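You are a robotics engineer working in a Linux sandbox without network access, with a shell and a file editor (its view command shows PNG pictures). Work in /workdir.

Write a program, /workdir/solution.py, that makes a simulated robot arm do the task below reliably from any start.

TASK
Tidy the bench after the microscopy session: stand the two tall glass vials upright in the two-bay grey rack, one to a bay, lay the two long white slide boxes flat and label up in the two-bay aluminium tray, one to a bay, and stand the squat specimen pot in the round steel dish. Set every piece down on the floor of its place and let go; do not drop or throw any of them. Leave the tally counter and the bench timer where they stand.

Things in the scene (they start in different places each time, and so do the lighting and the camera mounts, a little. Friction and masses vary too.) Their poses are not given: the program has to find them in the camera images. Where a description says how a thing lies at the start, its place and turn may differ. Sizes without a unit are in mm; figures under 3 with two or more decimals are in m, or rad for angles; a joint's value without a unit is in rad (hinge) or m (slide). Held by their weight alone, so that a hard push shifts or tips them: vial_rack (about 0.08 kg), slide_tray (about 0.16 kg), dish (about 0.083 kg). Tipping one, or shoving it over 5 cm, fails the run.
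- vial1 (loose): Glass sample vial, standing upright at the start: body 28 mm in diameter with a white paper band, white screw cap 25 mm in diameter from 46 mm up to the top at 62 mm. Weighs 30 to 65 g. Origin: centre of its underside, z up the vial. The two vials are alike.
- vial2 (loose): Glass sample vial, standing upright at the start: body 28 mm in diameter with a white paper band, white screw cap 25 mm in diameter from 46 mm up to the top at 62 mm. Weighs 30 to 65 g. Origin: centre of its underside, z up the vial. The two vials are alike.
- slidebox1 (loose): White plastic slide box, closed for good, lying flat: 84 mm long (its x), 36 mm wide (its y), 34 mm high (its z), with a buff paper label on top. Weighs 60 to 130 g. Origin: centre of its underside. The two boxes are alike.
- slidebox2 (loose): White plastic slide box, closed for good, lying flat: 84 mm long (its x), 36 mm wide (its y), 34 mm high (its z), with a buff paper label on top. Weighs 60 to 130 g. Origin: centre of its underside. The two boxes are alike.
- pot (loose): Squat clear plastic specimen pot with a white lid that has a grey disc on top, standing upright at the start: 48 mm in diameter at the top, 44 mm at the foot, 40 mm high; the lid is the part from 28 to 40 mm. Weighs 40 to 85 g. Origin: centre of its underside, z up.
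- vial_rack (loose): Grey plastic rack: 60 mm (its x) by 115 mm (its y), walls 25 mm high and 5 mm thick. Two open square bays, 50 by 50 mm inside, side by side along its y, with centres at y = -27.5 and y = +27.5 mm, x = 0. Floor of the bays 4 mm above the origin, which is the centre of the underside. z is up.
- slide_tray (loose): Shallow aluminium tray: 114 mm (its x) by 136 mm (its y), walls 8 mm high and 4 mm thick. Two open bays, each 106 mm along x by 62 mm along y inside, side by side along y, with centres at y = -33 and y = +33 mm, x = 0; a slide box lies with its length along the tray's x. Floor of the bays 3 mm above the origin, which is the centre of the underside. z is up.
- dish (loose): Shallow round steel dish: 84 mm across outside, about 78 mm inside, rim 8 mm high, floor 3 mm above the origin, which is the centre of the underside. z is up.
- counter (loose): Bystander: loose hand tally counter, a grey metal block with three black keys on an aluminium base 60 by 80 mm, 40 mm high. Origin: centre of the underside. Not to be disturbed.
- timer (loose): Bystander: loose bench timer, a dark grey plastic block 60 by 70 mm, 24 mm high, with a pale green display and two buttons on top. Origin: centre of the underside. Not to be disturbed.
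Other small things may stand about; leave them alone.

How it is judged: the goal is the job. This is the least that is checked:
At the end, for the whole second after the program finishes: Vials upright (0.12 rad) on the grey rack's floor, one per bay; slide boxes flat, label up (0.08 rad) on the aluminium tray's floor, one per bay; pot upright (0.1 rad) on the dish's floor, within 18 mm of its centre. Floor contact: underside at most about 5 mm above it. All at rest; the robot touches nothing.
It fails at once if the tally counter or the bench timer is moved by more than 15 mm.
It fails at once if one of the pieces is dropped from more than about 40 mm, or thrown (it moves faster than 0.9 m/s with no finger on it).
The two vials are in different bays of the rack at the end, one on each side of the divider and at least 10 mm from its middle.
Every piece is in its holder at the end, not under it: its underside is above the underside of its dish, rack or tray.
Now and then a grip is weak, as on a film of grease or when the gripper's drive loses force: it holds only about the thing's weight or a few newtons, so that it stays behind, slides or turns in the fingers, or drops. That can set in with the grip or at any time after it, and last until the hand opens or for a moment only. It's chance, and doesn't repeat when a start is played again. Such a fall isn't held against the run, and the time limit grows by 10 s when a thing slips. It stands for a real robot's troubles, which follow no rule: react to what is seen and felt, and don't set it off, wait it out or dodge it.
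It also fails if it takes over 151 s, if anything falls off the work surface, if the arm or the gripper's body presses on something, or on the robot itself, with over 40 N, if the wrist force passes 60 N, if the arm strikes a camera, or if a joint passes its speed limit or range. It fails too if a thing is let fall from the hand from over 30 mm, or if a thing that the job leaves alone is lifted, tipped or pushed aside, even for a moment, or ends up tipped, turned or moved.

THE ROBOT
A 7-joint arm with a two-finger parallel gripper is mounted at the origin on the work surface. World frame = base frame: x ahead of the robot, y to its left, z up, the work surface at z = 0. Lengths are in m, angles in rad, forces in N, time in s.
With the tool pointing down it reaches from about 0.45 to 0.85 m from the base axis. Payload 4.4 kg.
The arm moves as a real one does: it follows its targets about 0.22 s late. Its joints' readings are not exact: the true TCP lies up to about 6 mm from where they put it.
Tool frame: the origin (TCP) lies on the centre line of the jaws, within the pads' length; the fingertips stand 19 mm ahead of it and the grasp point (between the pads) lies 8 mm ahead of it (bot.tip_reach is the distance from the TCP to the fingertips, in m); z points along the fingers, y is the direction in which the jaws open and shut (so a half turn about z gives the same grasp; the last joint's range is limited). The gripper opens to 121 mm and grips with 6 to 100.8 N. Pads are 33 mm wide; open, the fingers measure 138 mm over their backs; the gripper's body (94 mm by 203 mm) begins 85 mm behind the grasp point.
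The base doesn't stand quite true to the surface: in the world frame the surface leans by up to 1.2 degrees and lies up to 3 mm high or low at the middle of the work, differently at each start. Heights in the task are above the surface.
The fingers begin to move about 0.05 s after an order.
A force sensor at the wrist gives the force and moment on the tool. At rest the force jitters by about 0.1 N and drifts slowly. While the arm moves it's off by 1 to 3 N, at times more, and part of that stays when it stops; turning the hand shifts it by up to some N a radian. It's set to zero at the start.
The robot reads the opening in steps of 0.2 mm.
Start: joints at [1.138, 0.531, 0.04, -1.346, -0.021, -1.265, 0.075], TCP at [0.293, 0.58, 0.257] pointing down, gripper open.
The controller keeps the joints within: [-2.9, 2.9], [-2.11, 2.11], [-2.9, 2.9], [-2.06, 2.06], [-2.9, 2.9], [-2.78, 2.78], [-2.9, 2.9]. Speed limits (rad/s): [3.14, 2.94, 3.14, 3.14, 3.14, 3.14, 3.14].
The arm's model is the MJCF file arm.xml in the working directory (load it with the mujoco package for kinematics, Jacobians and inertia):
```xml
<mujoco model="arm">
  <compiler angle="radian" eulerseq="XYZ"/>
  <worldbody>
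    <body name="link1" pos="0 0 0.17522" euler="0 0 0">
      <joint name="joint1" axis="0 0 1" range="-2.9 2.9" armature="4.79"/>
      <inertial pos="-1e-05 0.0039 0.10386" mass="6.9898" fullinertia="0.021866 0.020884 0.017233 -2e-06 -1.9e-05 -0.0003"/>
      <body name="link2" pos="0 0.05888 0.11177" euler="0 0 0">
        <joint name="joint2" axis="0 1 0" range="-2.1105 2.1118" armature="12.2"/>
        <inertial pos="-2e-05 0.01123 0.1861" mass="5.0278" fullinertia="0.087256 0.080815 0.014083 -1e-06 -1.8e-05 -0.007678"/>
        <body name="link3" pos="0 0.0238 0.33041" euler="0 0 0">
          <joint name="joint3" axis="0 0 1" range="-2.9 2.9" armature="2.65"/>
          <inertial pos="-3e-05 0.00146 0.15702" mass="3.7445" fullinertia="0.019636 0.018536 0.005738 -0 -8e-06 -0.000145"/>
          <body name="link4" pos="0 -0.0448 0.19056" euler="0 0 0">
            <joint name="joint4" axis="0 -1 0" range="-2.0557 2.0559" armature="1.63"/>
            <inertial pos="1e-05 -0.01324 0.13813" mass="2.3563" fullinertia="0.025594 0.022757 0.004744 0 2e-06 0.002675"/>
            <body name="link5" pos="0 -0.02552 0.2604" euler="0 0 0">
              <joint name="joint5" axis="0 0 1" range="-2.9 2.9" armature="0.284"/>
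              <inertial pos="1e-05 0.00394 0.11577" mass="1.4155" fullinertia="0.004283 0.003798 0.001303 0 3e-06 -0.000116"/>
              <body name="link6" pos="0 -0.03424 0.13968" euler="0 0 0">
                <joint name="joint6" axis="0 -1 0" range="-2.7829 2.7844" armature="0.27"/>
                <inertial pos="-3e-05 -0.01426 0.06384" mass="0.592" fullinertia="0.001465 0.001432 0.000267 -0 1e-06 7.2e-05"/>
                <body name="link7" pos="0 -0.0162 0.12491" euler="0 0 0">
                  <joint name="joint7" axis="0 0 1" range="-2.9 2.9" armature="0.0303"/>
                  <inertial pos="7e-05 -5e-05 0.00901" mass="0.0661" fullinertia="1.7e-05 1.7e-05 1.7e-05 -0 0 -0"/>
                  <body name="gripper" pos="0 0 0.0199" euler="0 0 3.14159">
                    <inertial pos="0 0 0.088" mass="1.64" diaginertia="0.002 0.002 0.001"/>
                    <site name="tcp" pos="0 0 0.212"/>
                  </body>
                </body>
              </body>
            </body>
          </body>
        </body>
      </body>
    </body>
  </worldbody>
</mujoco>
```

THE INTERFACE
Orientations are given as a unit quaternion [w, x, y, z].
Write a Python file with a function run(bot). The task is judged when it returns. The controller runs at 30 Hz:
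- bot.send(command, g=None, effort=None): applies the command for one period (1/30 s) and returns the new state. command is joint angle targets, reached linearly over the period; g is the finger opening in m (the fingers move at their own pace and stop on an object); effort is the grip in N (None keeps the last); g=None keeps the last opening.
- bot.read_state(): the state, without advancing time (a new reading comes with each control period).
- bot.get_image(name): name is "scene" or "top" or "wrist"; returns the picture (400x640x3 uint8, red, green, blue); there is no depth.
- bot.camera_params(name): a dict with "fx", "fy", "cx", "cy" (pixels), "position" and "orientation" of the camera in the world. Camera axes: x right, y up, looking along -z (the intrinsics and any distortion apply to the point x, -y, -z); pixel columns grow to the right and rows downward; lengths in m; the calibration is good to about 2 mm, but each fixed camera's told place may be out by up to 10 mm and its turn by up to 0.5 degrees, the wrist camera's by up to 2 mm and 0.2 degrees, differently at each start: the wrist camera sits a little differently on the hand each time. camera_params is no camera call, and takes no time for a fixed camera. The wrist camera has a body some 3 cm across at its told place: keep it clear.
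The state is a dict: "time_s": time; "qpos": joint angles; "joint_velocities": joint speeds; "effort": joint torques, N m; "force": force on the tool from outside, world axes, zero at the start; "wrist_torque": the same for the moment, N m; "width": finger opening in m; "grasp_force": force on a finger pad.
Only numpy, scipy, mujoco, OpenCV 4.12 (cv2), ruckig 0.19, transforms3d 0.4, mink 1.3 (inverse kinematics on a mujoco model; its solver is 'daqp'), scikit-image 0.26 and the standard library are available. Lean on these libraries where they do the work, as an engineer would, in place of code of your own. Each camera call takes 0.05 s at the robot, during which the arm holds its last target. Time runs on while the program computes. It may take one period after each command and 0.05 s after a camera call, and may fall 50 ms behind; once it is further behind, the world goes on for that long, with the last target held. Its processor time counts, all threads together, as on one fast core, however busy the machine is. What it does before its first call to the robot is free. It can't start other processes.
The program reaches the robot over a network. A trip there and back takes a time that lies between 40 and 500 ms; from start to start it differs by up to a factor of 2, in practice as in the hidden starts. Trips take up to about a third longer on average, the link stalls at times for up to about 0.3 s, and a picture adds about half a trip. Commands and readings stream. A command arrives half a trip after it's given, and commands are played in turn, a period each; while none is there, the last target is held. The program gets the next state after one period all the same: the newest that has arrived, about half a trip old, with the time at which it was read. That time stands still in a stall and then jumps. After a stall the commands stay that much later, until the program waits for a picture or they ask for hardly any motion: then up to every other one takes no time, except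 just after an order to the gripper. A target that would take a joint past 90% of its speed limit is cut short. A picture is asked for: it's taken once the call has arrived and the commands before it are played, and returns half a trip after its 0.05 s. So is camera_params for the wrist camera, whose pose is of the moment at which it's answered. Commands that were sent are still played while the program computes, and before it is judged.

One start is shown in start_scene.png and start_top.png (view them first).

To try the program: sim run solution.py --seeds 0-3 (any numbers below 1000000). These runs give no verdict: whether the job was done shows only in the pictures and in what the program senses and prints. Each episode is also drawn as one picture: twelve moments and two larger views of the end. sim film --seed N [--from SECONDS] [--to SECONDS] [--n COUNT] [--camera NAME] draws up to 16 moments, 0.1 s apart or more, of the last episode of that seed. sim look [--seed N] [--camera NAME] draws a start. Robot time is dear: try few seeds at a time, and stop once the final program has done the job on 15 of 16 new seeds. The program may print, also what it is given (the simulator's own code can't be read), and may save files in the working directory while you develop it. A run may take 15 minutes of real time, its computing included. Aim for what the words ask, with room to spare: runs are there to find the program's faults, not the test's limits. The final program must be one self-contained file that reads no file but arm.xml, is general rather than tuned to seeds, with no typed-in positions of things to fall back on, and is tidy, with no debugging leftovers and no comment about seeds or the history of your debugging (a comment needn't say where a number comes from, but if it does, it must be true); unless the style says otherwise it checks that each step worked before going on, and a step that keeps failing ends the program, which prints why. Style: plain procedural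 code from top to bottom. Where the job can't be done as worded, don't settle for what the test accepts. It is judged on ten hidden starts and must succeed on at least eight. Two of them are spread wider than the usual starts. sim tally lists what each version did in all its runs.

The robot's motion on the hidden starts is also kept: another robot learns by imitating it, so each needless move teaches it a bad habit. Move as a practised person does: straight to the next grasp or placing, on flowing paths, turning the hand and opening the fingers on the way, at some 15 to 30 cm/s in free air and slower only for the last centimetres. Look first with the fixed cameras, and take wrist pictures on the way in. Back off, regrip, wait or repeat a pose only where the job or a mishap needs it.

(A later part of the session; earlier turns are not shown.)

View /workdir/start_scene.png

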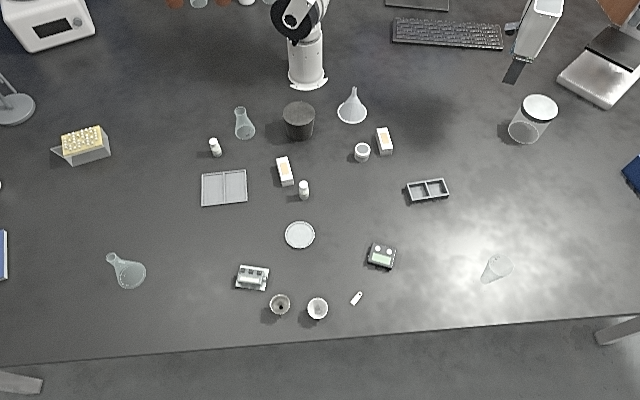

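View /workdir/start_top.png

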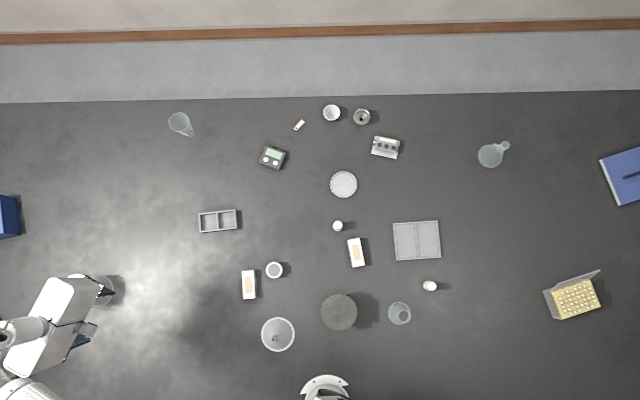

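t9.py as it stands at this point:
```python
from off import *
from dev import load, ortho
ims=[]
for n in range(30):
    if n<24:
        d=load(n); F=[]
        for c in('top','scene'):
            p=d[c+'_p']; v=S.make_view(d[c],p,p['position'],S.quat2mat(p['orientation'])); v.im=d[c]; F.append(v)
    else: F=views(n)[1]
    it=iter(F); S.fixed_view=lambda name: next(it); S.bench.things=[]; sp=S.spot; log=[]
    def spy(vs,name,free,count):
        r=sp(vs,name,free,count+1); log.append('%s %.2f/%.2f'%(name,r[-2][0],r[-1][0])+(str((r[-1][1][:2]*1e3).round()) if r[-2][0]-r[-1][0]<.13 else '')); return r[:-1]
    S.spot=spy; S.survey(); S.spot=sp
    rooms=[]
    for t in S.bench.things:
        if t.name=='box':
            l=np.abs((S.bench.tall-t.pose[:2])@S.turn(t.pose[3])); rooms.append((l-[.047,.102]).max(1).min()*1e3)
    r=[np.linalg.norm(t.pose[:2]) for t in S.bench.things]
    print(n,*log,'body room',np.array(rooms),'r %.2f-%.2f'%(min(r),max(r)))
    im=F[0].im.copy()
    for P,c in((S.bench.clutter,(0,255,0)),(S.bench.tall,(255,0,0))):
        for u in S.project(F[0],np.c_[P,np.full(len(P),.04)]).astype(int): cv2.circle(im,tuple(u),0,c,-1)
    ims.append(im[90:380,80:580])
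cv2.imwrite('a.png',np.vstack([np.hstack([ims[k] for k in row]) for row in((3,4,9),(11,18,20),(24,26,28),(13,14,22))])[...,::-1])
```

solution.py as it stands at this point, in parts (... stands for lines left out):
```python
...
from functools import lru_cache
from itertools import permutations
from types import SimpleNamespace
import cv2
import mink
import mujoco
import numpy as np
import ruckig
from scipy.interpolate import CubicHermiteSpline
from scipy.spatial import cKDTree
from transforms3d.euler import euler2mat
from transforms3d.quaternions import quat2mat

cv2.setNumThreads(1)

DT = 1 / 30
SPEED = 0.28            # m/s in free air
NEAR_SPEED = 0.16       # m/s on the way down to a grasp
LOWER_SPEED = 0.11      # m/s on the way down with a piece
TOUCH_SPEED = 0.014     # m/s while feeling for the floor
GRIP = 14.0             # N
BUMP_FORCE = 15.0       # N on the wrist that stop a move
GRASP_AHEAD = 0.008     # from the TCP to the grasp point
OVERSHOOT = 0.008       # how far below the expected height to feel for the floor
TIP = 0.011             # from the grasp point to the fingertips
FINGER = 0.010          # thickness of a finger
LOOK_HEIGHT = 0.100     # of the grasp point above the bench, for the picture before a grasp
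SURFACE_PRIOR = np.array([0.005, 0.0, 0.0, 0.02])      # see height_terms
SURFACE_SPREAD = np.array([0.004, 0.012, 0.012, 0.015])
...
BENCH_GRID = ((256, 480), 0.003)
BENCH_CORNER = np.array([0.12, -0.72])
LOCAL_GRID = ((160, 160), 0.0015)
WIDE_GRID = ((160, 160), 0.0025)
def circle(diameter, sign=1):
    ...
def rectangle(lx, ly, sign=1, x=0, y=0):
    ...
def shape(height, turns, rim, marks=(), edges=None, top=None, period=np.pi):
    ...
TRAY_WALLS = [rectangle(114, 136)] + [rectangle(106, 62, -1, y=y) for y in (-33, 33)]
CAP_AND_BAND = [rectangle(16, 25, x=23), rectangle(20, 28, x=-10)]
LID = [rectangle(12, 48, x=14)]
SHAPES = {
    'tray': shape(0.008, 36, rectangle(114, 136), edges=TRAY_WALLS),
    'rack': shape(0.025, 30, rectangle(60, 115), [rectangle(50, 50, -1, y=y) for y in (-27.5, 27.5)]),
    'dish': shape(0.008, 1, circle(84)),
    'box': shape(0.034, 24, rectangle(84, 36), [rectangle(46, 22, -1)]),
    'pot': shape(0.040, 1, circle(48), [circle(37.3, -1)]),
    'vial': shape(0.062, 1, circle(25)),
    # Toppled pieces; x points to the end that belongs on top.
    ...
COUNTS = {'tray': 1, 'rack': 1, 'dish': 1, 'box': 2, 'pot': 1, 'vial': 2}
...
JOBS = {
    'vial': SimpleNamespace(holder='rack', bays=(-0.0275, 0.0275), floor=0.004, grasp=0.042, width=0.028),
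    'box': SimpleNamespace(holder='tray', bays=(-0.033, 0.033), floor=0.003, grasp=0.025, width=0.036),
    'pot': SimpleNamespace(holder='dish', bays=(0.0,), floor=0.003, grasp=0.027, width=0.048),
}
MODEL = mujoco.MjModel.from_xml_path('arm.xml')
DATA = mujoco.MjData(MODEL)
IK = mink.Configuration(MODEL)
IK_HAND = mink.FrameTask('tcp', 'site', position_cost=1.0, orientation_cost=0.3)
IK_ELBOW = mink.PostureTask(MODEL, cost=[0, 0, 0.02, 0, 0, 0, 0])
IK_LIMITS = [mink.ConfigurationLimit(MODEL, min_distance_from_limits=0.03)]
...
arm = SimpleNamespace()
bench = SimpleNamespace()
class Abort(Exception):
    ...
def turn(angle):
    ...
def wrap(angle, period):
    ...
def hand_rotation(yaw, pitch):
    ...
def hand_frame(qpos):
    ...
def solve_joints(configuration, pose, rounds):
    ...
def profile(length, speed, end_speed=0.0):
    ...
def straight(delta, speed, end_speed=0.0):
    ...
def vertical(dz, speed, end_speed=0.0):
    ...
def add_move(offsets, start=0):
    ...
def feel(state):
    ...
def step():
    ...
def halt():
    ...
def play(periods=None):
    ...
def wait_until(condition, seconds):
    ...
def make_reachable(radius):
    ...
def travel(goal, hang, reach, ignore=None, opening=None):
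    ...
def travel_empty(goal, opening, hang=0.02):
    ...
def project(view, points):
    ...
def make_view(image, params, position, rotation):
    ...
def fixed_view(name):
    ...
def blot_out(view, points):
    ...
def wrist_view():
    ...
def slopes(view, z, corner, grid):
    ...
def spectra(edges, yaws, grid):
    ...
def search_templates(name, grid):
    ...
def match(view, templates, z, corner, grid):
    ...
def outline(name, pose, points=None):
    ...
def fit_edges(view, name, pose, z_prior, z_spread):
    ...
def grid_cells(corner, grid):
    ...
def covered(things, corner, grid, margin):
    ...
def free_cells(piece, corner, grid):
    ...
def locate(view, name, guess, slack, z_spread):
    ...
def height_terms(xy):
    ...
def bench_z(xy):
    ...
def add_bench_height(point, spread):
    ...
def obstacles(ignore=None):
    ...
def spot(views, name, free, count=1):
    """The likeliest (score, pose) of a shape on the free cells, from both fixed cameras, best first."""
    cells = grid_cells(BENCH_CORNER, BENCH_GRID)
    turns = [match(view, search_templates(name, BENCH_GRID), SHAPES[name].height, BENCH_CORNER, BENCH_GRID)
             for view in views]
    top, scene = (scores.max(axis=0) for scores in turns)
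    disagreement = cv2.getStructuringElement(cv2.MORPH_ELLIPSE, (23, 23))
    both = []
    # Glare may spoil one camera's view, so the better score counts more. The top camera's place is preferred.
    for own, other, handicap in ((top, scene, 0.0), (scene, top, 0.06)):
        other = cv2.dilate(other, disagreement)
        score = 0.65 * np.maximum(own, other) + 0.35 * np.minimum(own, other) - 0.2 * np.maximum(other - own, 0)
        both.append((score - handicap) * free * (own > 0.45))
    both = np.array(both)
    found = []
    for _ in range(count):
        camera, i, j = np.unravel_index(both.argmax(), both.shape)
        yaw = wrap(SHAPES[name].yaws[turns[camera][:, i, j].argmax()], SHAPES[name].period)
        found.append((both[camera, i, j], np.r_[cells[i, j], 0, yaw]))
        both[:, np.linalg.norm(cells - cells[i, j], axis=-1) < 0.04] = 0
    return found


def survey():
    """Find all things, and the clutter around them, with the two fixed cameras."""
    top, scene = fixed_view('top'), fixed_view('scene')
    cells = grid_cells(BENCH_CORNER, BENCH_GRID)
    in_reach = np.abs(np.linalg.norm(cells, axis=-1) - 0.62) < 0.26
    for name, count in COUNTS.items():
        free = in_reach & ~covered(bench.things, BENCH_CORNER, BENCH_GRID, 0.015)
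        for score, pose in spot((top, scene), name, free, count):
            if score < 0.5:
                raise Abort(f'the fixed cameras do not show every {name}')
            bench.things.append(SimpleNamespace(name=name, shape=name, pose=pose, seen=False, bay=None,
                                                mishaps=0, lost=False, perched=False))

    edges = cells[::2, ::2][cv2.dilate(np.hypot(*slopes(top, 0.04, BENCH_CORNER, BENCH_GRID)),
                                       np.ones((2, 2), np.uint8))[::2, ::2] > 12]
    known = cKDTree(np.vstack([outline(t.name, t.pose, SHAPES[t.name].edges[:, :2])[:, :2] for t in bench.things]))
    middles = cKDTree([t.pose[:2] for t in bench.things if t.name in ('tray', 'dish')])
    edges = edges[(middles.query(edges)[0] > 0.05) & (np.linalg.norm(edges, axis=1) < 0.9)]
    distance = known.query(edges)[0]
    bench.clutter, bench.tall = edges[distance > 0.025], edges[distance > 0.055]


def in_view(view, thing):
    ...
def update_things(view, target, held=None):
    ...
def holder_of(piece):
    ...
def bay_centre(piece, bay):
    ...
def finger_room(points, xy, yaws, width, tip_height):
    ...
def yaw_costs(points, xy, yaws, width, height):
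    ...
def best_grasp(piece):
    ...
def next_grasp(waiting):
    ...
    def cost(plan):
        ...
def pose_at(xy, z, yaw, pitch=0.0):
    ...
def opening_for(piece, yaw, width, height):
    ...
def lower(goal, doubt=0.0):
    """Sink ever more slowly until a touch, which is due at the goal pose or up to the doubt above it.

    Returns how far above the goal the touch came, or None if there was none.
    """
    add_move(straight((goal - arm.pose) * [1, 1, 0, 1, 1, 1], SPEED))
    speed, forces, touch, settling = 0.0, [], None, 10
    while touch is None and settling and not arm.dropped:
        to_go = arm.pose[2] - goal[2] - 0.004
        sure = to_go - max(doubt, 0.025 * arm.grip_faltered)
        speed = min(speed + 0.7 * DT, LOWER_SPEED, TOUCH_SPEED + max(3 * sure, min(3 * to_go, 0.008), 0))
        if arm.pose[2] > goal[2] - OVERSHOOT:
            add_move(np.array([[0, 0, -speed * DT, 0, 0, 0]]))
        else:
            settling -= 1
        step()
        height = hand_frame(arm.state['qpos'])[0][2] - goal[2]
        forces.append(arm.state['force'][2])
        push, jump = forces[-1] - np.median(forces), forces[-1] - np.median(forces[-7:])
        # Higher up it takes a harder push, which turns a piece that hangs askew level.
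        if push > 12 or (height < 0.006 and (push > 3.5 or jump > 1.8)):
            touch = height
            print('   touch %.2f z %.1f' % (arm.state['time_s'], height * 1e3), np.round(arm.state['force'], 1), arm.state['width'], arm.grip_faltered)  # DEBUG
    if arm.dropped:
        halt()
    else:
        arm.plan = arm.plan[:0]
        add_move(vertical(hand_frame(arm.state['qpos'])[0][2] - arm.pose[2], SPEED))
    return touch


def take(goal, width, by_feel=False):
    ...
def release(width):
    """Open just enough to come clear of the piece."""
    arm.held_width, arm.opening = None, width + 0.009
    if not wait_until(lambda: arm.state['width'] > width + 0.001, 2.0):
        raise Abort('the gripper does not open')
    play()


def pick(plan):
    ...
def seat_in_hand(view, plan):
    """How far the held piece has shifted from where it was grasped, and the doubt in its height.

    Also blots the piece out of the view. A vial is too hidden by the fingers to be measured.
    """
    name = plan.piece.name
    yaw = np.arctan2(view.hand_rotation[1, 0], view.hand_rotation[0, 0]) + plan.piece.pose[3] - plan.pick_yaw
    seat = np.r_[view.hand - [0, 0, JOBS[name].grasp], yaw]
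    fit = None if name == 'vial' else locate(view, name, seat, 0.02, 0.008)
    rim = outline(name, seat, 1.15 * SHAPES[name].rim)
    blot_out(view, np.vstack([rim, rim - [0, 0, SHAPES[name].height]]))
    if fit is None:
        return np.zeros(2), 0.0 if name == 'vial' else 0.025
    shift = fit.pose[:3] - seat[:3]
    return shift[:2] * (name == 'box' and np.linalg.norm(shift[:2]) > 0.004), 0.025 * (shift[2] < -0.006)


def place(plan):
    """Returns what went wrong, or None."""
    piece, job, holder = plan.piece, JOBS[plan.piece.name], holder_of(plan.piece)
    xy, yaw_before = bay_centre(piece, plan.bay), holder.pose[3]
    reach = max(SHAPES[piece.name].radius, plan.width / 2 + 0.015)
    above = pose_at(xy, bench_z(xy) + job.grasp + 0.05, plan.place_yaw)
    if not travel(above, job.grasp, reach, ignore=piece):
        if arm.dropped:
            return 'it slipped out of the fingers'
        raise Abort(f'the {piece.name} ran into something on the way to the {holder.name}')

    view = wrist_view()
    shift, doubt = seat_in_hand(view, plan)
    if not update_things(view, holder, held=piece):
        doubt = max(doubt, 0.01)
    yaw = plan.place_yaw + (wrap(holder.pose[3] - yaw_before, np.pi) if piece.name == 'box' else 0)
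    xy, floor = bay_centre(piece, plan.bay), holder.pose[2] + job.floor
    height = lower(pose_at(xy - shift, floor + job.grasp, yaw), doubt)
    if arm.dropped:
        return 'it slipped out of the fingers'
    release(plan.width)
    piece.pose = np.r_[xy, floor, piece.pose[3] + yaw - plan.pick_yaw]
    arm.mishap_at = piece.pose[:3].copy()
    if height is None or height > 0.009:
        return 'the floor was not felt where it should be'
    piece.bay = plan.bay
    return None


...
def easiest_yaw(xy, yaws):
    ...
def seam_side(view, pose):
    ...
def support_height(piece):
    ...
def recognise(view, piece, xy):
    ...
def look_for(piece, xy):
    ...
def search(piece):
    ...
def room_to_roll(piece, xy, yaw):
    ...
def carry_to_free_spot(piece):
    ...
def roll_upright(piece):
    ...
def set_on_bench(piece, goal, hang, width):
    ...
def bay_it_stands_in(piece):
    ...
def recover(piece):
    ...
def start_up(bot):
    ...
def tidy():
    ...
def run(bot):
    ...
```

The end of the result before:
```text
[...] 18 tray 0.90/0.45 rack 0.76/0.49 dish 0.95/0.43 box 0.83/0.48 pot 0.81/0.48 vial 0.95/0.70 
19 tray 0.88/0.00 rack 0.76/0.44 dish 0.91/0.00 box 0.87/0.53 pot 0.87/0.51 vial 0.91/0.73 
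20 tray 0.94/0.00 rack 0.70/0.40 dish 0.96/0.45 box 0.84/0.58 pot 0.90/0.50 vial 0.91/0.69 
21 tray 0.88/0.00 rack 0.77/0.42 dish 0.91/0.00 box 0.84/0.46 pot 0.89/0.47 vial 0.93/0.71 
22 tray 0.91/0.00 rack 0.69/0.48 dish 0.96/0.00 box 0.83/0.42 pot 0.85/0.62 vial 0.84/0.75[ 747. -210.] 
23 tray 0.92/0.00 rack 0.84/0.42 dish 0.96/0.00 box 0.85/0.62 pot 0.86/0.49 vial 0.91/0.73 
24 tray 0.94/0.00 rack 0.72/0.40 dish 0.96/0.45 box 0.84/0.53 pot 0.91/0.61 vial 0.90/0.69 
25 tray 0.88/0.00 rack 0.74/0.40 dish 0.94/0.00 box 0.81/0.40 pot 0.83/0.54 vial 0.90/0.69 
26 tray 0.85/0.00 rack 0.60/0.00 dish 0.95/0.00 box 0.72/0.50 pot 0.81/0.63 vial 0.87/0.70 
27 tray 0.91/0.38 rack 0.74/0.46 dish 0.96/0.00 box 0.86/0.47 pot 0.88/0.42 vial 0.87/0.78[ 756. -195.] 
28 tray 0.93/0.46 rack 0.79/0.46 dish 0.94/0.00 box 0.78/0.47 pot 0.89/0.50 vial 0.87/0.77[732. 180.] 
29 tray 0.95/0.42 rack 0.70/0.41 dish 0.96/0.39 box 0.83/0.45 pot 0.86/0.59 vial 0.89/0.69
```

```bash
cd /workdir; cp solution.py keep.py; python - <<'E'
s=open('solution.py').read()
a="    both = []\n"
s=s.replace(a,"""    # A real thing has bare bench around it, unlike a button on the timer or a part of the counter.
    distance = BENCH_GRID[1] * np.hypot(*(np.indices((81, 81)) - 40))
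    ring = (np.abs(distance - SHAPES[name].radius - 0.018) < 0.009).astype(np.float32)
    edges = np.hypot(*slopes(views[0], SHAPES[name].height, BENCH_CORNER, BENCH_GRID)) > 15
    crowding = cv2.filter2D(edges.astype(np.float32), -1, ring / ring.sum())
"""+a).replace("(score - handicap)","(score - handicap - 0.3 * crowding)")
open('solution.py','w').write(s)
E
python t9.py | sed 's/body.*//'
```

```text
0 tray 0.88/0.00 rack 0.70/0.53 dish 0.94/0.39 box 0.88/0.52 pot 0.90/0.45 vial 0.92/0.65 
1 tray 0.92/0.00 rack 0.63/0.00 dish 0.90/0.00 box 0.68/0.60[723. 183.] pot 0.69/0.58[ 852. -105.] vial 0.91/0.58 
2 tray 0.90/0.00 rack 0.67/0.38 dish 0.93/0.42 box 0.85/0.51 pot 0.93/0.45 vial 0.89/0.62 
3 tray 0.89/0.00 rack 0.67/0.45 dish 0.95/0.00 box 0.83/0.38 pot 0.86/0.53 vial 0.84/0.64 
4 tray 0.85/-0.00 rack 0.82/0.61 dish 0.94/0.00 box 0.77/0.52 pot 0.88/0.55 vial 0.90/0.61 
5 tray 0.89/0.00 rack 0.68/0.33 dish 0.94/0.43 box 0.88/0.55 pot 0.88/0.53 vial 0.93/0.61 
6 tray 0.86/0.00 rack 0.75/0.46 dish 0.94/0.43 box 0.87/0.49 pot 0.87/0.50 vial 0.92/0.62 
7 tray 0.93/0.37 rack 0.79/0.46 dish 0.95/0.00 box 0.83/0.00 pot 0.90/0.45 vial 0.88/0.69 
8 tray 0.79/0.00 rack 0.76/0.44 dish 0.96/0.00 box 0.87/0.47 pot 0.85/0.41 vial 0.87/0.58 
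9 tray 0.93/0.00 rack 0.70/0.36 dish 0.95/0.45 box 0.88/0.57 pot 0.88/0.42 vial 0.90/0.61 
10 tray 0.75/0.00 rack 0.83/0.45 dish 0.94/0.46 box 0.74/0.53 pot 0.91/0.53 vial 0.93/0.61 
11 tray 0.95/0.46 rack 0.60/0.41 dish 0.96/0.42 box 0.77/0.45 pot 0.75/0.58 vial 0.84/0.58 
12 tray 0.90/0.00 rack 0.76/0.44 dish 0.96/0.44 box 0.87/0.50 pot 0.91/0.49 vial 0.89/0.64 
13 tray 0.62/0.00 rack 0.80/0.47 dish 0.96/0.38 box 0.86/0.57 pot 0.91/0.49 vial 0.93/0.62 
14 tray 0.90/0.00 rack 0.69/0.45 dish 0.96/0.00 box 0.85/0.51 pot 0.90/0.46 vial 0.90/0.60 
15 tray 0.83/0.00 rack 0.64/0.37 dish 0.95/-0.00 box 0.84/0.46 pot 0.89/0.50 vial 0.83/0.61 
16 tray 0.86/0.00 rack 0.67/0.45 dish 0.94/0.00 box 0.86/0.60 pot 0.90/0.52 vial 0.89/0.59 
17 tray 0.78/0.00 rack 0.78/0.41 dish 0.93/0.41 box 0.85/0.61 pot 0.94/0.60 vial 0.90/0.58 
18 tray 0.90/0.45 rack 0.76/0.47 dish 0.95/0.42 box 0.83/0.48 pot 0.81/0.44 vial 0.92/0.60 
19 tray 0.88/0.00 rack 0.76/0.42 dish 0.91/0.00 box 0.87/0.48 pot 0.85/0.48 vial 0.91/0.64 
20 tray 0.94/0.00 rack 0.70/0.38 dish 0.96/0.42 box 0.84/0.57 pot 0.90/0.46 vial 0.89/0.62 
21 tray 0.88/0.00 rack 0.76/0.38 dish 0.91/0.00 box 0.84/0.41 pot 0.89/0.44 vial 0.93/0.63 
22 tray 0.91/0.00 rack 0.68/0.44 dish 0.96/0.00 box 0.82/0.38 pot 0.85/0.59 vial 0.83/0.66 
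23 tray 0.92/0.00 rack 0.84/0.38 dish 0.95/0.00 box 0.83/0.57 pot 0.86/0.42 vial 0.90/0.63 
24 tray 0.94/0.00 rack 0.71/0.38 dish 0.96/0.44 box 0.83/0.53 pot 0.91/0.58 vial 0.88/0.61 
25 tray 0.88/0.00 rack 0.74/0.37 dish 0.94/0.00 box 0.81/0.39 pot 0.83/0.50 vial 0.90/0.59 
26 tray 0.85/-0.00 rack 0.60/0.00 dish 0.95/0.00 box 0.72/0.48 pot 0.81/0.62 vial 0.86/0.62 
27 tray 0.91/0.38 rack 0.74/0.43 dish 0.96/0.00 box 0.86/0.46 pot 0.88/0.38 vial 0.86/0.67 
28 tray 0.93/0.46 rack 0.78/0.44 dish 0.94/0.00 box 0.78/0.46 pot 0.89/0.48 vial 0.85/0.64 
29 tray 0.95/0.39 rack 0.68/0.37 dish 0.96/0.37 box 0.80/0.41 pot 0.86/0.56 vial 0.89/0.59
```

```bash
cd /workdir; python - <<'E'
s=open('solution.py').read()
def rep(a,b):
    global s
    assert s.count(a)>=1,a
    s=s.replace(a,b)
rep("            if score < 0.5:","            if score < 0.45:")
rep("TOUCH_SPEED = 0.014 ","TOUCH_SPEED = 0.017 ")
rep("max(3 * sure, min(3 * to_go, 0.008), 0)","max(3.5 * sure, min(3.5 * to_go, 0.006), 0)")
rep("return np.zeros(2), 0.0 if name == 'vial' else 0.025","return np.zeros(2), 0.025 if name == 'box' else 0.0")
rep("        raise Abort('the gripper does not open')\n    play()\n","        raise Abort('the gripper does not open')\n")
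rep("    piece.bay = plan.bay\n    return None","    if not holder.seen:\n        return f'the wrist camera did not show the {holder.name}'\n    piece.bay = plan.bay\n    return None")
open('withdebug.py','w').write(s)
s=''.join(l for l in s.splitlines(True) if '# DEBUG' not in l)
open('solution.py','w').write(s)
E
cat solution.py; awk 'length>120' solution.py
```

```text
"""Tidy the bench: vials into the rack, slide boxes into the tray, the pot into the dish.

The fixed cameras find every thing by its outline. A wrist picture on the way in to each grasp
and each placing sharpens the poses and the plane of the bench. Pieces are set down by touch.
"""
from functools import lru_cache
from itertools import permutations
from types import SimpleNamespace

import cv2
import mink
import mujoco
import numpy as np
import ruckig
from scipy.interpolate import CubicHermiteSpline
from scipy.spatial import cKDTree
from transforms3d.euler import euler2mat
from transforms3d.quaternions import quat2mat

cv2.setNumThreads(1)

DT = 1 / 30
SPEED = 0.28            # m/s in free air
NEAR_SPEED = 0.16       # m/s on the way down to a grasp
LOWER_SPEED = 0.11      # m/s on the way down with a piece
TOUCH_SPEED = 0.017     # m/s while feeling for the floor
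GRIP = 14.0             # N
BUMP_FORCE = 15.0       # N on the wrist that stop a move
GRASP_AHEAD = 0.008     # from the TCP to the grasp point
OVERSHOOT = 0.008       # how far below the expected height to feel for the floor
TIP = 0.011             # from the grasp point to the fingertips
FINGER = 0.010          # thickness of a finger
LOOK_HEIGHT = 0.100     # of the grasp point above the bench, for the picture before a grasp

SURFACE_PRIOR = np.array([0.005, 0.0, 0.0, 0.02])      # see height_terms
SURFACE_SPREAD = np.array([0.004, 0.012, 0.012, 0.015])

# Grids on which outlines are matched: (cells along x and y, size of a cell).
BENCH_GRID = ((256, 480), 0.003)
BENCH_CORNER = np.array([0.12, -0.72])
LOCAL_GRID = ((160, 160), 0.0015)
WIDE_GRID = ((160, 160), 0.0025)


# ---------------------------------------------------------------- shapes

def circle(diameter, sign=1):
    """Outline rows (x, y, nx, ny) from sizes in mm; n points to the brighter side (+1: inside)."""
    a = np.linspace(0, 2 * np.pi, int(np.pi * diameter / 2), endpoint=False)
    n = np.c_[np.cos(a), np.sin(a)]
    return np.c_[n * diameter / 2000, -sign * n]


def rectangle(lx, ly, sign=1, x=0, y=0):
    rows = []
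    for nx, ny, across, length in ((1, 0, lx, ly), (-1, 0, lx, ly), (0, 1, ly, lx), (0, -1, ly, lx)):
        for s in np.linspace(2 - length / 2, length / 2 - 2, int(length / 2)):
            rows.append([(nx * across / 2 + ny * s + x) / 1000, (ny * across / 2 + nx * s + y) / 1000,
                         -sign * nx, -sign * ny])
    return np.array(rows)


def shape(height, turns, rim, marks=(), edges=None, top=None, period=np.pi):
    """A thing seen from above: its rim at this height, the marks within, and how many turns to try.

    Wide searches use the rim and the marks; so does the close fit, unless other edges are given.
    """
    marks = np.vstack([rim, *marks])
    return SimpleNamespace(height=height, top=top or height, period=period, yaws=np.arange(turns) * period / turns,
                           rim=rim[:, :2], radius=np.linalg.norm(rim[:, :2], axis=1).max(),
                           marks=marks, edges=marks if edges is None else np.vstack(edges))


TRAY_WALLS = [rectangle(114, 136)] + [rectangle(106, 62, -1, y=y) for y in (-33, 33)]
CAP_AND_BAND = [rectangle(16, 25, x=23), rectangle(20, 28, x=-10)]
LID = [rectangle(12, 48, x=14)]
SHAPES = {
    'tray': shape(0.008, 36, rectangle(114, 136), edges=TRAY_WALLS),
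    'rack': shape(0.025, 30, rectangle(60, 115), [rectangle(50, 50, -1, y=y) for y in (-27.5, 27.5)]),
    'dish': shape(0.008, 1, circle(84)),
    'box': shape(0.034, 24, rectangle(84, 36), [rectangle(46, 22, -1)]),
    'pot': shape(0.040, 1, circle(48), [circle(37.3, -1)]),
    'vial': shape(0.062, 1, circle(25)),
    # Toppled pieces; x points to the end that belongs on top.
    'lying vial': shape(0.016, 36, rectangle(62, 28), CAP_AND_BAND, CAP_AND_BAND, top=0.028, period=2 * np.pi),
    'lying pot': shape(0.028, 36, rectangle(40, 47), LID, LID, top=0.048, period=2 * np.pi),
    'lying box': shape(0.036, 24, rectangle(34, 84)),
}
COUNTS = {'tray': 1, 'rack': 1, 'dish': 1, 'box': 2, 'pot': 1, 'vial': 2}

# Per piece: its holder, the bays along the holder's y, the height of their floor,
# the height of the grasp point on the piece, and the piece's width.
JOBS = {
    'vial': SimpleNamespace(holder='rack', bays=(-0.0275, 0.0275), floor=0.004, grasp=0.042, width=0.028),
    'box': SimpleNamespace(holder='tray', bays=(-0.033, 0.033), floor=0.003, grasp=0.025, width=0.036),
    'pot': SimpleNamespace(holder='dish', bays=(0.0,), floor=0.003, grasp=0.027, width=0.048),
}

MODEL = mujoco.MjModel.from_xml_path('arm.xml')
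DATA = mujoco.MjData(MODEL)
IK = mink.Configuration(MODEL)
IK_HAND = mink.FrameTask('tcp', 'site', position_cost=1.0, orientation_cost=0.3)
IK_ELBOW = mink.PostureTask(MODEL, cost=[0, 0, 0.02, 0, 0, 0, 0])
IK_LIMITS = [mink.ConfigurationLimit(MODEL, min_distance_from_limits=0.03)]

# arm.pose is the commanded (x, y, z of the grasp point, yaw, pitch, elbow swivel);
# arm.plan holds its increments for the periods to come.
arm = SimpleNamespace()
bench = SimpleNamespace()


class Abort(Exception):
    """The job cannot go on."""


def turn(angle):
    return np.array([[np.cos(angle), -np.sin(angle)], [np.sin(angle), np.cos(angle)]])


def wrap(angle, period):
    return (angle + period / 2) % period - period / 2


# ---------------------------------------------------------------- motion

def hand_rotation(yaw, pitch):
    return euler2mat(np.pi, pitch, yaw)


def hand_frame(qpos):
    """Grasp point and rotation of the hand."""
    DATA.qpos[:] = qpos
    mujoco.mj_kinematics(MODEL, DATA)
    rotation = DATA.site_xmat[0].reshape(3, 3).copy()
    return DATA.site_xpos[0] + GRASP_AHEAD * rotation[:, 2], rotation


def solve_joints(configuration, pose, rounds):
    rotation = hand_rotation(pose[3], pose[4])
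    IK_HAND.set_target(mink.SE3.from_rotation_and_translation(
        mink.SO3.from_matrix(rotation), pose[:3] - GRASP_AHEAD * rotation[:, 2]))
    IK_ELBOW.set_target(np.array([0, 0, pose[5], 0, 0, 0, 0]))
    for _ in range(rounds):
        velocity = mink.solve_ik(configuration, [IK_HAND, IK_ELBOW], 1.0, 'daqp', 1e-6, limits=IK_LIMITS)
        configuration.integrate_inplace(velocity, 1.0)
    return configuration.q


def profile(length, speed, end_speed=0.0):
    """Share of a jerk-limited move that is done after each period."""
    if length < 1e-5:
        return np.ones(1)
    move = ruckig.InputParameter(1)
    move.target_position, move.target_velocity = [length], [end_speed]
    move.max_velocity, move.max_acceleration, move.max_jerk = [speed], [0.8], [7.0]
    trajectory = ruckig.Trajectory(1)
    ruckig.Ruckig(1).calculate(move, trajectory)
    times = np.linspace(0, trajectory.duration, int(np.ceil(trajectory.duration / DT)) + 1)[1:]
    return np.array([trajectory.at_time(t)[0][0] for t in times]) / length


def straight(delta, speed, end_speed=0.0):
    """Offsets from the present pose, period by period, along a straight move."""
    length = max(np.linalg.norm(delta[:3]), 0.17 * abs(delta[3]), 0.35 * abs(delta[4]), 0.25 * abs(delta[5]))
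    return np.outer(profile(length, speed, end_speed), delta)


def vertical(dz, speed, end_speed=0.0):
    return straight(np.array([0, 0, dz, 0, 0, 0]), speed, end_speed)


def add_move(offsets, start=0):
    """Lay a move over the plan; moves that overlap blend into one path."""
    missing = start + len(offsets) - len(arm.plan)
    arm.plan = np.vstack([arm.plan, np.zeros((max(missing, 0), 6))])
    arm.plan[start:start + len(offsets)] += np.diff(offsets, axis=0, prepend=0)


def feel(state):
    """Take in a new state. If the piece is gone, open at once so that the fingers cannot come down on it."""
    arm.state = state
    if arm.held_width is None:
        return
    closed = arm.held_width - state['width']
    arm.grip_faltered |= state['grasp_force'] < 0.6 * GRIP or closed > 0.002
    if closed > 0.0042 or (closed > 0.0015 and state['grasp_force'] < 0.05):
        arm.mishap_at = hand_frame(state['qpos'])[0]
        arm.opening, arm.held_width, arm.dropped = arm.held_width + 0.018, None, True


def step():
    if len(arm.plan):
        arm.pose, arm.plan = arm.pose + arm.plan[0], arm.plan[1:]
    feel(arm.bot.send(solve_joints(IK, arm.pose, 2), arm.opening, GRIP))


def halt():
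    """Replace the plan by a quick stop, taking back any descent that the arm has yet to follow."""
    arm.plan = arm.plan[:7] * np.linspace(7 / 8, 1 / 8, 7)[:len(arm.plan), None]
    behind = hand_frame(arm.state['qpos'])[0][2] - arm.pose[2]
    if behind > 0:
        arm.plan[:, 2] = 0
        add_move(np.outer([0.3, 0.7, 1.0], [0, 0, behind, 0, 0, 0]))
    while len(arm.plan):
        step()


def play(periods=None):
    """Run the plan; halt and return False if the piece in the hand is lost or the hand meets something."""
    for _ in range(len(arm.plan[:periods])):
        rising = arm.plan[0, 2] > 0
        step()
        if arm.dropped or (np.linalg.norm(arm.state['force']) > BUMP_FORCE and not rising):
            halt()
            return False
    return True


def wait_until(condition, seconds):
    for _ in range(int(seconds / DT)):
        if condition():
            return True
        step()
    return condition()


def make_reachable(radius):
    """Swing the elbow out, if need be, to reach in to this radius."""
    arm.swivel = min(arm.swivel, np.interp(radius, [0.39, 0.41, 0.44, 0.47, 0.52], [-1.5, -1.25, -0.85, -0.5, 0]))


def travel(goal, hang, reach, ignore=None, opening=None):
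    """Plan one blended rise, crossing and sinking to the goal pose, clear of what is on the bench.

    The hand and its load hang this far below the grasp point and reach this far to the sides.
    """
    start = arm.pose
    across = straight((goal - start) * [1, 1, 0, 1, 1, 1], SPEED)
    gone = np.linalg.norm(across[:, :2], axis=1)
    path = start[:2] + across[:, :2]

    # Bow the line outwards where it would pass too near the base.
    radius = np.linalg.norm(path, axis=1)
    inner = min(np.linalg.norm(start[:2]), np.linalg.norm(goal[:2]), 0.50) - 0.003
    bow = gone * (gone[-1] - gone)
    path *= (1 + bow * np.max(np.maximum(inner - radius, 0) / (bow + 1e-9)) / radius)[:, None]
    across[:, :2] = path - start[:2]

    # The height needed along it; the hand's body must also clear any tall clutter.
    points = obstacles(ignore)
    nearby = cKDTree(points[:, :2]).query_ball_point(path, reach + 0.012)
    tops = np.array([points[near, 2].max(initial=0) for near in nearby])
    for_load = hang + np.maximum(tops + 0.010, np.minimum(gone, 0.03))
    for_body = 0.065 * (cKDTree(bench.tall).query(path)[0] < 0.125)
    needed = bench_z(path) + np.maximum(for_load, for_body)
    cruise = max(needed.max() + 0.008, goal[2], start[2])
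    needed[(gone < 0.002) & (np.abs(across[:, 3:5]).sum(axis=1) < 0.03)] = -1

    rise = vertical(cruise - start[2], SPEED)
    heights = np.r_[start[2] + rise[:, 2], np.full(len(across), cruise)]
    leave = next(k for k in range(len(rise) + 1) if (heights[k:k + len(across)] >= needed).all())
    sink = vertical(goal[2] - cruise, NEAR_SPEED)
    heights = np.r_[np.full(len(across), cruise), cruise + sink[:, 2]]
    overlap = next((k for k in range(min(len(sink), len(across)), 0, -1)
                    if (heights[k:k + len(across)] >= needed).all()), 0)
    add_move(rise)
    add_move(across, leave)
    add_move(sink, leave + len(across) - overlap)
    if opening is not None:
        if not play(leave + 10):    # the fingers answer sooner than the arm, so let it get clear first
            return False
        arm.opening = opening
    return play()


def travel_empty(goal, opening, hang=0.02):
    if not travel(goal, hang, 0.04, opening=opening):
        raise Abort('the hand ran into something')


# ---------------------------------------------------------------- pictures

def project(view, points):
    c = (points - view.position) @ view.rotation
    return np.stack([view.cx - view.fx * c[..., 0] / c[..., 2], view.cy + view.fy * c[..., 1] / c[..., 2]], -1)


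def make_view(image, params, position, rotation):
    """The blue channel shows the buff label best; clear marks the pixels that show the bench."""
    clear = np.zeros(image.shape[:2], np.uint8)
    clear[4:-4, 4:-4] = 1
    return SimpleNamespace(blue=image[..., 2].astype(np.float32), clear=clear, position=position,
                           rotation=rotation, **{k: params[k] for k in ('fx', 'fy', 'cx', 'cy')})


def fixed_view(name):
    params = arm.bot.camera_params(name)
    return make_view(arm.bot.get_image(name), params, params['position'], quat2mat(params['orientation']))


def blot_out(view, points):
    cv2.fillConvexPoly(view.clear, cv2.convexHull(project(view, points).astype(np.int32)), 0)


def wrist_view():
    """A wrist picture with the pose at which it was taken; retaken if a stall leaves that in doubt."""
    while True:
        before = arm.bot.read_state()
        image = arm.bot.get_image('wrist')
        after = arm.bot.read_state()
        feel(after)
        span = after['time_s'] - before['time_s']
        moved = np.linalg.norm(hand_frame(after['qpos'])[0] - hand_frame(before['qpos'])[0])
        if 0.06 < span < 0.2 or moved < 0.002:
            break
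    qpos = after['qpos']
    if span > 0.06:
        joints = CubicHermiteSpline([0, span], [before['qpos'], after['qpos']],
                                    [before['joint_velocities'], after['joint_velocities']])
        qpos = joints((span - 0.05) * 2 / 3)
    point, rotation = hand_frame(qpos)
    view = make_view(image, arm.lens, point + rotation @ arm.camera_offset, rotation @ arm.camera_turn)
    view.hand, view.hand_rotation = point, rotation
    view.clear[254:] = 0    # the gripper's body
    for side in (-1, 1):
        finger = [[x, side * (after['width'] / 2 + y), z] for x in (-0.019, 0.019)
                  for y, z in ((-0.002, 0.014), (0.011, 0.014), (-0.002, -0.07), (0.028, -0.07))]
        blot_out(view, point + np.array(finger) @ rotation.T)
    return view


def slopes(view, z, corner, grid):
    """Brightness gradient (x, y) of the picture laid onto the level plane at z."""
    size, cell = grid
    lens = np.array([[view.fx, 0, -view.cx], [0, -view.fy, -view.cy], [0, 0, -1]])
    warp = lens @ view.rotation.T @ np.c_[[0, cell, 0], [cell, 0, 0], np.r_[corner, z] - view.position]
    flat = cv2.warpPerspective(view.blue, warp, size[::-1], flags=cv2.INTER_LINEAR | cv2.WARP_INVERSE_MAP)
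    clear = cv2.warpPerspective(view.clear, warp, size[::-1], flags=cv2.INTER_NEAREST | cv2.WARP_INVERSE_MAP)
    return cv2.Sobel(flat, -1, 0, 1, scale=1 / 8) * clear, cv2.Sobel(flat, -1, 1, 0, scale=1 / 8) * clear


def spectra(edges, yaws, grid):
    """Spectra of the edges' normals, for each of these turns."""
    size, cell = grid
    result = []
    for yaw in yaws:
        i, j = np.rint(edges[:, :2] @ turn(yaw).T / cell).astype(int).T
        normals = np.zeros((2,) + size, np.float32)
        np.add.at(normals, (slice(None), i, j), turn(yaw) @ edges[:, 2:].T / len(edges))
< truncated lines 350-696 >
...gripper does not open')


def pick(plan):
    """Returns what went wrong, or None."""
    piece, height = plan.piece, JOBS[plan.piece.name].grasp
    yaw_before = piece.pose[3]
    above = pose_at(piece.pose[:2], bench_z(piece.pose[:2]) + LOOK_HEIGHT, plan.pick_yaw)
    opening = opening_for(piece, plan.pick_yaw, plan.width, height)
    # Before the first wrist picture the piece may be 2 cm off, where narrow jaws would hide it.
    travel_empty(above, opening if bench.heights else max(opening, 0.08), hang=TIP)
    arm.mishap_at = piece.pose[:3].copy()
    if not update_things(wrist_view(), piece):
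        return 'it is not where it was'
    if piece.name == 'box':
        plan.pick_yaw += wrap(piece.pose[3] - yaw_before, np.pi)
    arm.opening = opening_for(piece, plan.pick_yaw, plan.width, height)
    if not take(pose_at(piece.pose[:2], piece.pose[2] + height, plan.pick_yaw), plan.width, by_feel=piece.perched):
        return 'the fingers got no firm grip on it'
    return None


def seat_in_hand(view, plan):
    """How far the held piece has shifted from where it was grasped, and the doubt in its height.

    Also blots the piece out of the view. A vial is too hidden by the fingers to be measured.
    """
    name = plan.piece.name
    yaw = np.arctan2(view.hand_rotation[1, 0], view.hand_rotation[0, 0]) + plan.piece.pose[3] - plan.pick_yaw
    seat = np.r_[view.hand - [0, 0, JOBS[name].grasp], yaw]
    fit = None if name == 'vial' else locate(view, name, seat, 0.02, 0.008)
    rim = outline(name, seat, 1.15 * SHAPES[name].rim)
    blot_out(view, np.vstack([rim, rim - [0, 0, SHAPES[name].height]]))
    if fit is None:
        return np.zeros(2), 0.025 if name == 'box' else 0.0
    shift = fit.pose[:3] - seat[:3]
    return shift[:2] * (name == 'box' and np.linalg.norm(shift[:2]) > 0.004), 0.025 * (shift[2] < -0.006)


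def place(plan):
    """Returns what went wrong, or None."""
    piece, job, holder = plan.piece, JOBS[plan.piece.name], holder_of(plan.piece)
    xy, yaw_before = bay_centre(piece, plan.bay), holder.pose[3]
    reach = max(SHAPES[piece.name].radius, plan.width / 2 + 0.015)
    above = pose_at(xy, bench_z(xy) + job.grasp + 0.05, plan.place_yaw)
    if not travel(above, job.grasp, reach, ignore=piece):
        if arm.dropped:
            return 'it slipped out of the fingers'
        raise Abort(f'the {piece.name} ran into something on the way to the {holder.name}')

    view = wrist_view()
    shift, doubt = seat_in_hand(view, plan)
    if not update_things(view, holder, held=piece):
        doubt = max(doubt, 0.01)
    yaw = plan.place_yaw + (wrap(holder.pose[3] - yaw_before, np.pi) if piece.name == 'box' else 0)
    xy, floor = bay_centre(piece, plan.bay), holder.pose[2] + job.floor
    height = lower(pose_at(xy - shift, floor + job.grasp, yaw), doubt)
    if arm.dropped:
        return 'it slipped out of the fingers'
    release(plan.width)
    piece.pose = np.r_[xy, floor, piece.pose[3] + yaw - plan.pick_yaw]
    arm.mishap_at = piece.pose[:3].copy()
    if height is None or height > 0.009:
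        return 'the floor was not felt where it should be'
    if not holder.seen:
        return f'the wrist camera did not show the {holder.name}'
    piece.bay = plan.bay
    return None


# ---------------------------------------------------------------- after a mishap

def easiest_yaw(xy, yaws):
    """Of these yaws, the one that the last joint reaches with the least turning."""
    last_joint = np.abs(np.arctan2(xy[1], xy[0]) - yaws + 0.7 * arm.swivel)
    return yaws[np.argmin(np.abs(yaws - arm.pose[3]) + 100 * np.maximum(last_joint - 2.2, 0))]


def seam_side(view, pose):
    """+1 or -1: the side, along x, of the seam under a toppled box's lid."""
    darkest = []
    for side in (1, -1):
        lines = [[side * x, y] for x in np.linspace(0.005, 0.009, 9) for y in np.linspace(-0.03, 0.03, 20)]
        pixels = project(view, outline('lying box', pose, np.array(lines))).astype(np.float32).reshape(9, 20, 2)
        darkest.append(cv2.remap(view.blue, pixels, None, cv2.INTER_LINEAR).mean(axis=1).min())
    return 1 if darkest[0] < darkest[1] else -1


def support_height(piece):
    """Height of the highest thing that the piece lies in, on or against; zero on the open bench."""
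    rim, tops = outline(piece.shape, piece.pose)[::3, :2], [0.0]
    for thing in bench.things:
        hull = cv2.convexHull(outline(thing.shape, thing.pose)[:, :2].astype(np.float32))
        if thing is not piece and max(cv2.pointPolygonTest(hull, point, True) for point in rim) > 0.005:
            tops.append(SHAPES[thing.shape].top)
    return max(tops)


def recognise(view, piece, xy):
    """The (shape, pose) in which the piece shows near a spot in a wrist picture, or None."""
    corner = xy - WIDE_GRID[1] * np.array(WIDE_GRID[0]) / 2
    cells, z = grid_cells(corner, WIDE_GRID), bench_z(xy) + 0.002
    free = free_cells(piece, corner, WIDE_GRID) & (np.linalg.norm(cells - xy, axis=-1) < 0.15)
    best, most = None, 0
    for name in (piece.name, 'lying ' + piece.name):
        scores = match(view, search_templates(name, WIDE_GRID), z + SHAPES[name].height, corner, WIDE_GRID) * free
        k, i, j = np.unravel_index(scores.argmax(), scores.shape)
        guess = np.r_[cells[i, j], z, wrap(SHAPES[name].yaws[k], SHAPES[name].period)]
        fit = locate(view, name, guess, 0.008, 0.003 if name in ('vial', 'pot') else 0.007)
        # A vial, white on white or leaning on something, may fit only loosely.
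        if fit and fit.seen > 0.6 and fit.support > 3 and (fit.matched > 0.7 or piece.name == 'vial'):
            evidence = fit.support * fit.matched * len(SHAPES[name].edges)
            if evidence > most:
                best, most = (name, fit.pose), evidence
    return best


def look_for(piece, xy):
    """Look down on a spot and find the piece there, standing or toppled; True if it is there."""
    yaw = easiest_yaw(xy, arm.pose[3] + np.arange(-6, 7) * 0.4)
    over = xy - turn(yaw) @ [0.02, 0]
    over *= np.clip(np.linalg.norm(over), 0.40, 0.82) / np.linalg.norm(over)
    make_reachable(np.linalg.norm(over) + 0.02)
    travel_empty(pose_at(over, bench_z(over) + 0.13, yaw), 0.11)
    wait_until(lambda: arm.state['width'] > 0.1 and np.abs(arm.state['joint_velocities']).max() < 0.05, 1.0)
    view = wrist_view()
    found = recognise(view, piece, xy)
    if found is None:
        return False
    (piece.shape, piece.pose), piece.seen = found, True
    if piece.shape != 'vial' and support_height(piece) > 0.02:
        raised = np.r_[piece.pose[:2], bench_z(xy) + 0.02, piece.pose[3]]
        piece.pose = getattr(locate(view, piece.shape, raised, 0.02, 0.004), 'pose', raised)
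    if piece.shape == 'lying box' and seam_side(view, piece.pose) < 0:
        piece.pose[3] += np.pi
    for thing in bench.things:
        if thing is not piece and np.linalg.norm(thing.pose[:2] - piece.pose[:2]) < 0.12 and in_view(view, thing):
            thing.lost = not update_things(view, thing, held=piece) and thing.bay is not None
    return True


def search(piece):
    """Find a piece that has strayed out of the wrist camera's view, with the arm out of the way."""
    travel_empty(pose_at(arm.home[:2], arm.home[2], arm.home[3]), arm.opening, hang=0.15)
    views = fixed_view('top'), fixed_view('scene')
    in_reach = np.abs(np.linalg.norm(grid_cells(BENCH_CORNER, BENCH_GRID), axis=-1) - 0.62) < 0.24
    free = in_reach & free_cells(piece, BENCH_CORNER, BENCH_GRID)
    leads = [lead for name in (piece.name, 'lying ' + piece.name) for lead in spot(views, name, free, 2)]
    for score, pose in sorted(leads, key=lambda lead: -lead[0])[:3]:
        if score > 0.3 and look_for(piece, pose[:2]):
            return
    raise Abort(f'the {piece.name} cannot be found')


def room_to_roll(piece, xy, yaw):
    """Margin for the hand to lean both ways along yaw at xy; negative if it is cramped or out of reach."""
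    lean = turn(yaw) @ [0.25, 0]
    wrist = np.linalg.norm([xy + lean, xy - lean], axis=1)
    margins = [wrist.min() - 0.52, 0.84 - wrist.max(), np.linalg.norm(xy) - 0.53]
    rims = [(outline(thing.shape, thing.pose)[:, :2], SHAPES[thing.shape].top) for thing in bench.things
            if thing is not piece]
    for points, top in rims + [(bench.tall, 0.15)]:
        fingers = (0.06, 0.02 + SHAPES[piece.shape].radius + FINGER)
        needed = (0.22, 0.125) if top > 0.1 else (0.15, 0.115) if top > 0.036 else fingers
        margins.append((np.abs((points - xy) @ turn(yaw)) - needed).max(axis=1).min(initial=1))
    return min(margins)


def carry_to_free_spot(piece):
    """Lay a toppled piece where, and pointing so that, it can be stood up."""
    spots = [(radius * turn(angle)[:, 0], angle + np.pi / 2)
             for radius in (0.55, 0.59, 0.63, 0.67, 0.71, 0.75) for angle in np.arange(-1, 1.01, 0.1)]
    xy, along = max(spots, key=lambda s: min(room_to_roll(piece, *s), 0.008)
                    - 0.01 * np.linalg.norm(s[0] - piece.pose[:2]))
    if room_to_roll(piece, xy, along) < 0:
        raise Abort(f'there is no room to stand the {piece.name} up')
    form, points = SHAPES[piece.shape], obstacles(piece)
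    length, breadth = np.ptp(form.rim, axis=0)
    height = max(form.top / 2 + 0.003, support_height(piece) + TIP + 0.002)
    grips = [(piece.pose[:2] + turn(piece.pose[3] + quarter) @ [aside, 0], piece.pose[3] + quarter, width, aside)
             for quarter, width in ((0, breadth), (np.pi / 2, length)) for aside in (0, -0.008, 0.008)]
    at, yaw, width, _ = max(grips, key=lambda g: min(finger_room(points, g[0], [g[1]], g[2], height - TIP)[0], 0.018)
                            - 0.2 * abs(g[3]) - 0.1 * g[2])
    yaw = easiest_yaw(at, yaw + np.arange(-3, 4) * np.pi)
    make_reachable(np.linalg.norm(at))
    travel_empty(pose_at(at, bench_z(at) + height + 0.06, yaw), opening_for(piece, yaw, width, height))
    if take(pose_at(at, bench_z(at) + height, yaw), width, by_feel=True):
        yaw = easiest_yaw(xy, wrap(yaw + along - piece.pose[3], np.pi) + np.arange(-2, 3) * np.pi)
        set_on_bench(piece, pose_at(xy, bench_z(xy) + min(height, form.top / 2 + 0.008), yaw), height, width)


def roll_upright(piece):
    """Grasp a toppled piece with the hand leaning one way and set it down leaning the other."""
    length, width = np.ptp(SHAPES[piece.shape].rim, axis=0)
    corner = 0.020      # how far the leaning fingers reach below the grasp point
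    upright_height = max(length / 2, corner + 0.008)
    at = piece.pose[:2] + turn(piece.pose[3]) @ [upright_height - length / 2, 0]
    arm.swivel = 0.0
    yaw = easiest_yaw(at, piece.pose[3] + np.arange(-3, 4) * np.pi)
    pitch = np.pi / 4 * np.cos(yaw - piece.pose[3])
    travel_empty(pose_at(at, bench_z(at) + 0.11, yaw), width + 0.024)
    travel_empty(pose_at(at, bench_z(at) + 0.07, yaw, pitch), width + 0.024)
    if take(pose_at(at, bench_z(at) + corner - 0.009, yaw, pitch), width, by_feel=True):
        surface = arm.pose[2] - corner - 0.003
        set_on_bench(piece, pose_at(at, surface + upright_height, yaw, -pitch), 0.045, width)


def set_on_bench(piece, goal, hang, width):
    if travel(goal + [0, 0, 0.035, 0, 0, 0], hang, SHAPES[piece.shape].radius, ignore=piece):
        lower(goal, 0.02)
    elif not arm.dropped:
        raise Abort(f'the {piece.name} ran into something on the way')
    if not arm.dropped:
        arm.mishap_at = goal[:3]
        release(width + 0.008)


def bay_it_stands_in(piece):
    """The free bay on whose floor the piece stands, or None."""
    job, holder = JOBS[piece.name], holder_of(piece)
    used = [thing.bay for thing in bench.things if thing.name == piece.name and thing is not piece]
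    rim = (outline(piece.shape, piece.pose)[:, :2] - holder.pose[:2]) @ turn(holder.pose[3])
    for bay in job.bays:
        if piece.name == 'pot':
            inside = np.linalg.norm(rim.mean(axis=0)) < 0.013
        else:
            inside = (np.abs(rim - [0, bay]) < {'vial': (0.025, 0.025), 'box': (0.052, 0.030)}[piece.name]).all()
        if inside and piece.shape == piece.name and bay not in used:
            return bay
    return None


def recover(piece):
    """Find the piece again and, if it has toppled, stand it up."""
    piece.bay, piece.lost = None, False
    for _ in range(8):
        arm.dropped = arm.grip_faltered = False
        piece.pose[:2] = xy = arm.mishap_at[:2]
        if not look_for(piece, xy):
            search(piece)
        if np.linalg.norm(piece.pose[:2]) < 0.375:
            raise Abort(f'the {piece.name} is out of reach')
        if piece.shape == piece.name:
            piece.bay, piece.perched = bay_it_stands_in(piece), support_height(piece) > 0
            return
        arm.mishap_at = piece.pose[:3].copy()
        if np.linalg.norm(piece.pose[:2] - arm.pose[:2]) > 0.07:
            continue    # too slanted a view to grasp by
        if not support_height(piece) and room_to_roll(piece, piece.pose[:2], piece.pose[3]) > 0:
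            roll_upright(piece)
        else:
            carry_to_free_spot(piece)
    raise Abort(f'the {piece.name} cannot be stood up')


# ---------------------------------------------------------------- the job

def start_up(bot):
    for name in SHAPES:
        search_templates(name, BENCH_GRID)
    arm.bot = bot
    arm.lens = bot.camera_params('wrist')
    arm.state = bot.read_state()
    point, rotation = hand_frame(arm.state['qpos'])
    arm.camera_offset = rotation.T @ (arm.lens['position'] - point)
    arm.camera_turn = rotation.T @ quat2mat(arm.lens['orientation'])
    arm.pose = np.r_[point, np.arctan2(rotation[1, 0], rotation[0, 0]), 0, arm.state['qpos'][2]]
    arm.plan, arm.opening = np.zeros((0, 6)), arm.state['width']
    arm.held_width, arm.grip_faltered, arm.dropped = None, False, False
    arm.home, arm.swivel = arm.pose.copy(), 0.0
    IK.update(arm.state['qpos'])
    bench.things, bench.heights, bench.surface = [], [], SURFACE_PRIOR


def tidy():
    survey()
    pieces = [thing for thing in bench.things if thing.name in JOBS]
    while waiting := [piece for piece in pieces if piece.bay is None]:
        make_reachable(min(np.linalg.norm(thing.pose[:2]) for piece in waiting for thing in (piece, holder_of(piece))))
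        plan = next_grasp(waiting)
        trouble = pick(plan) or place(plan)
        if trouble:
            plan.piece.mishaps += 1
            print(f'Trouble with a {plan.piece.name}: {trouble}.')
            if plan.piece.mishaps > 4:
                raise Abort(f'the {plan.piece.name} keeps failing: {trouble}')
            recover(plan.piece)
        for piece in pieces:
            if piece.lost:
                arm.mishap_at = piece.pose[:3].copy()
                recover(piece)
    if arm.pose[2] < bench_z(arm.pose[:2]) + 0.08:
        add_move(vertical(0.06, NEAR_SPEED))
        play()


def run(bot):
    start_up(bot)
    try:
        tidy()
    except Abort as reason:
        print('Stopped:', reason)
```

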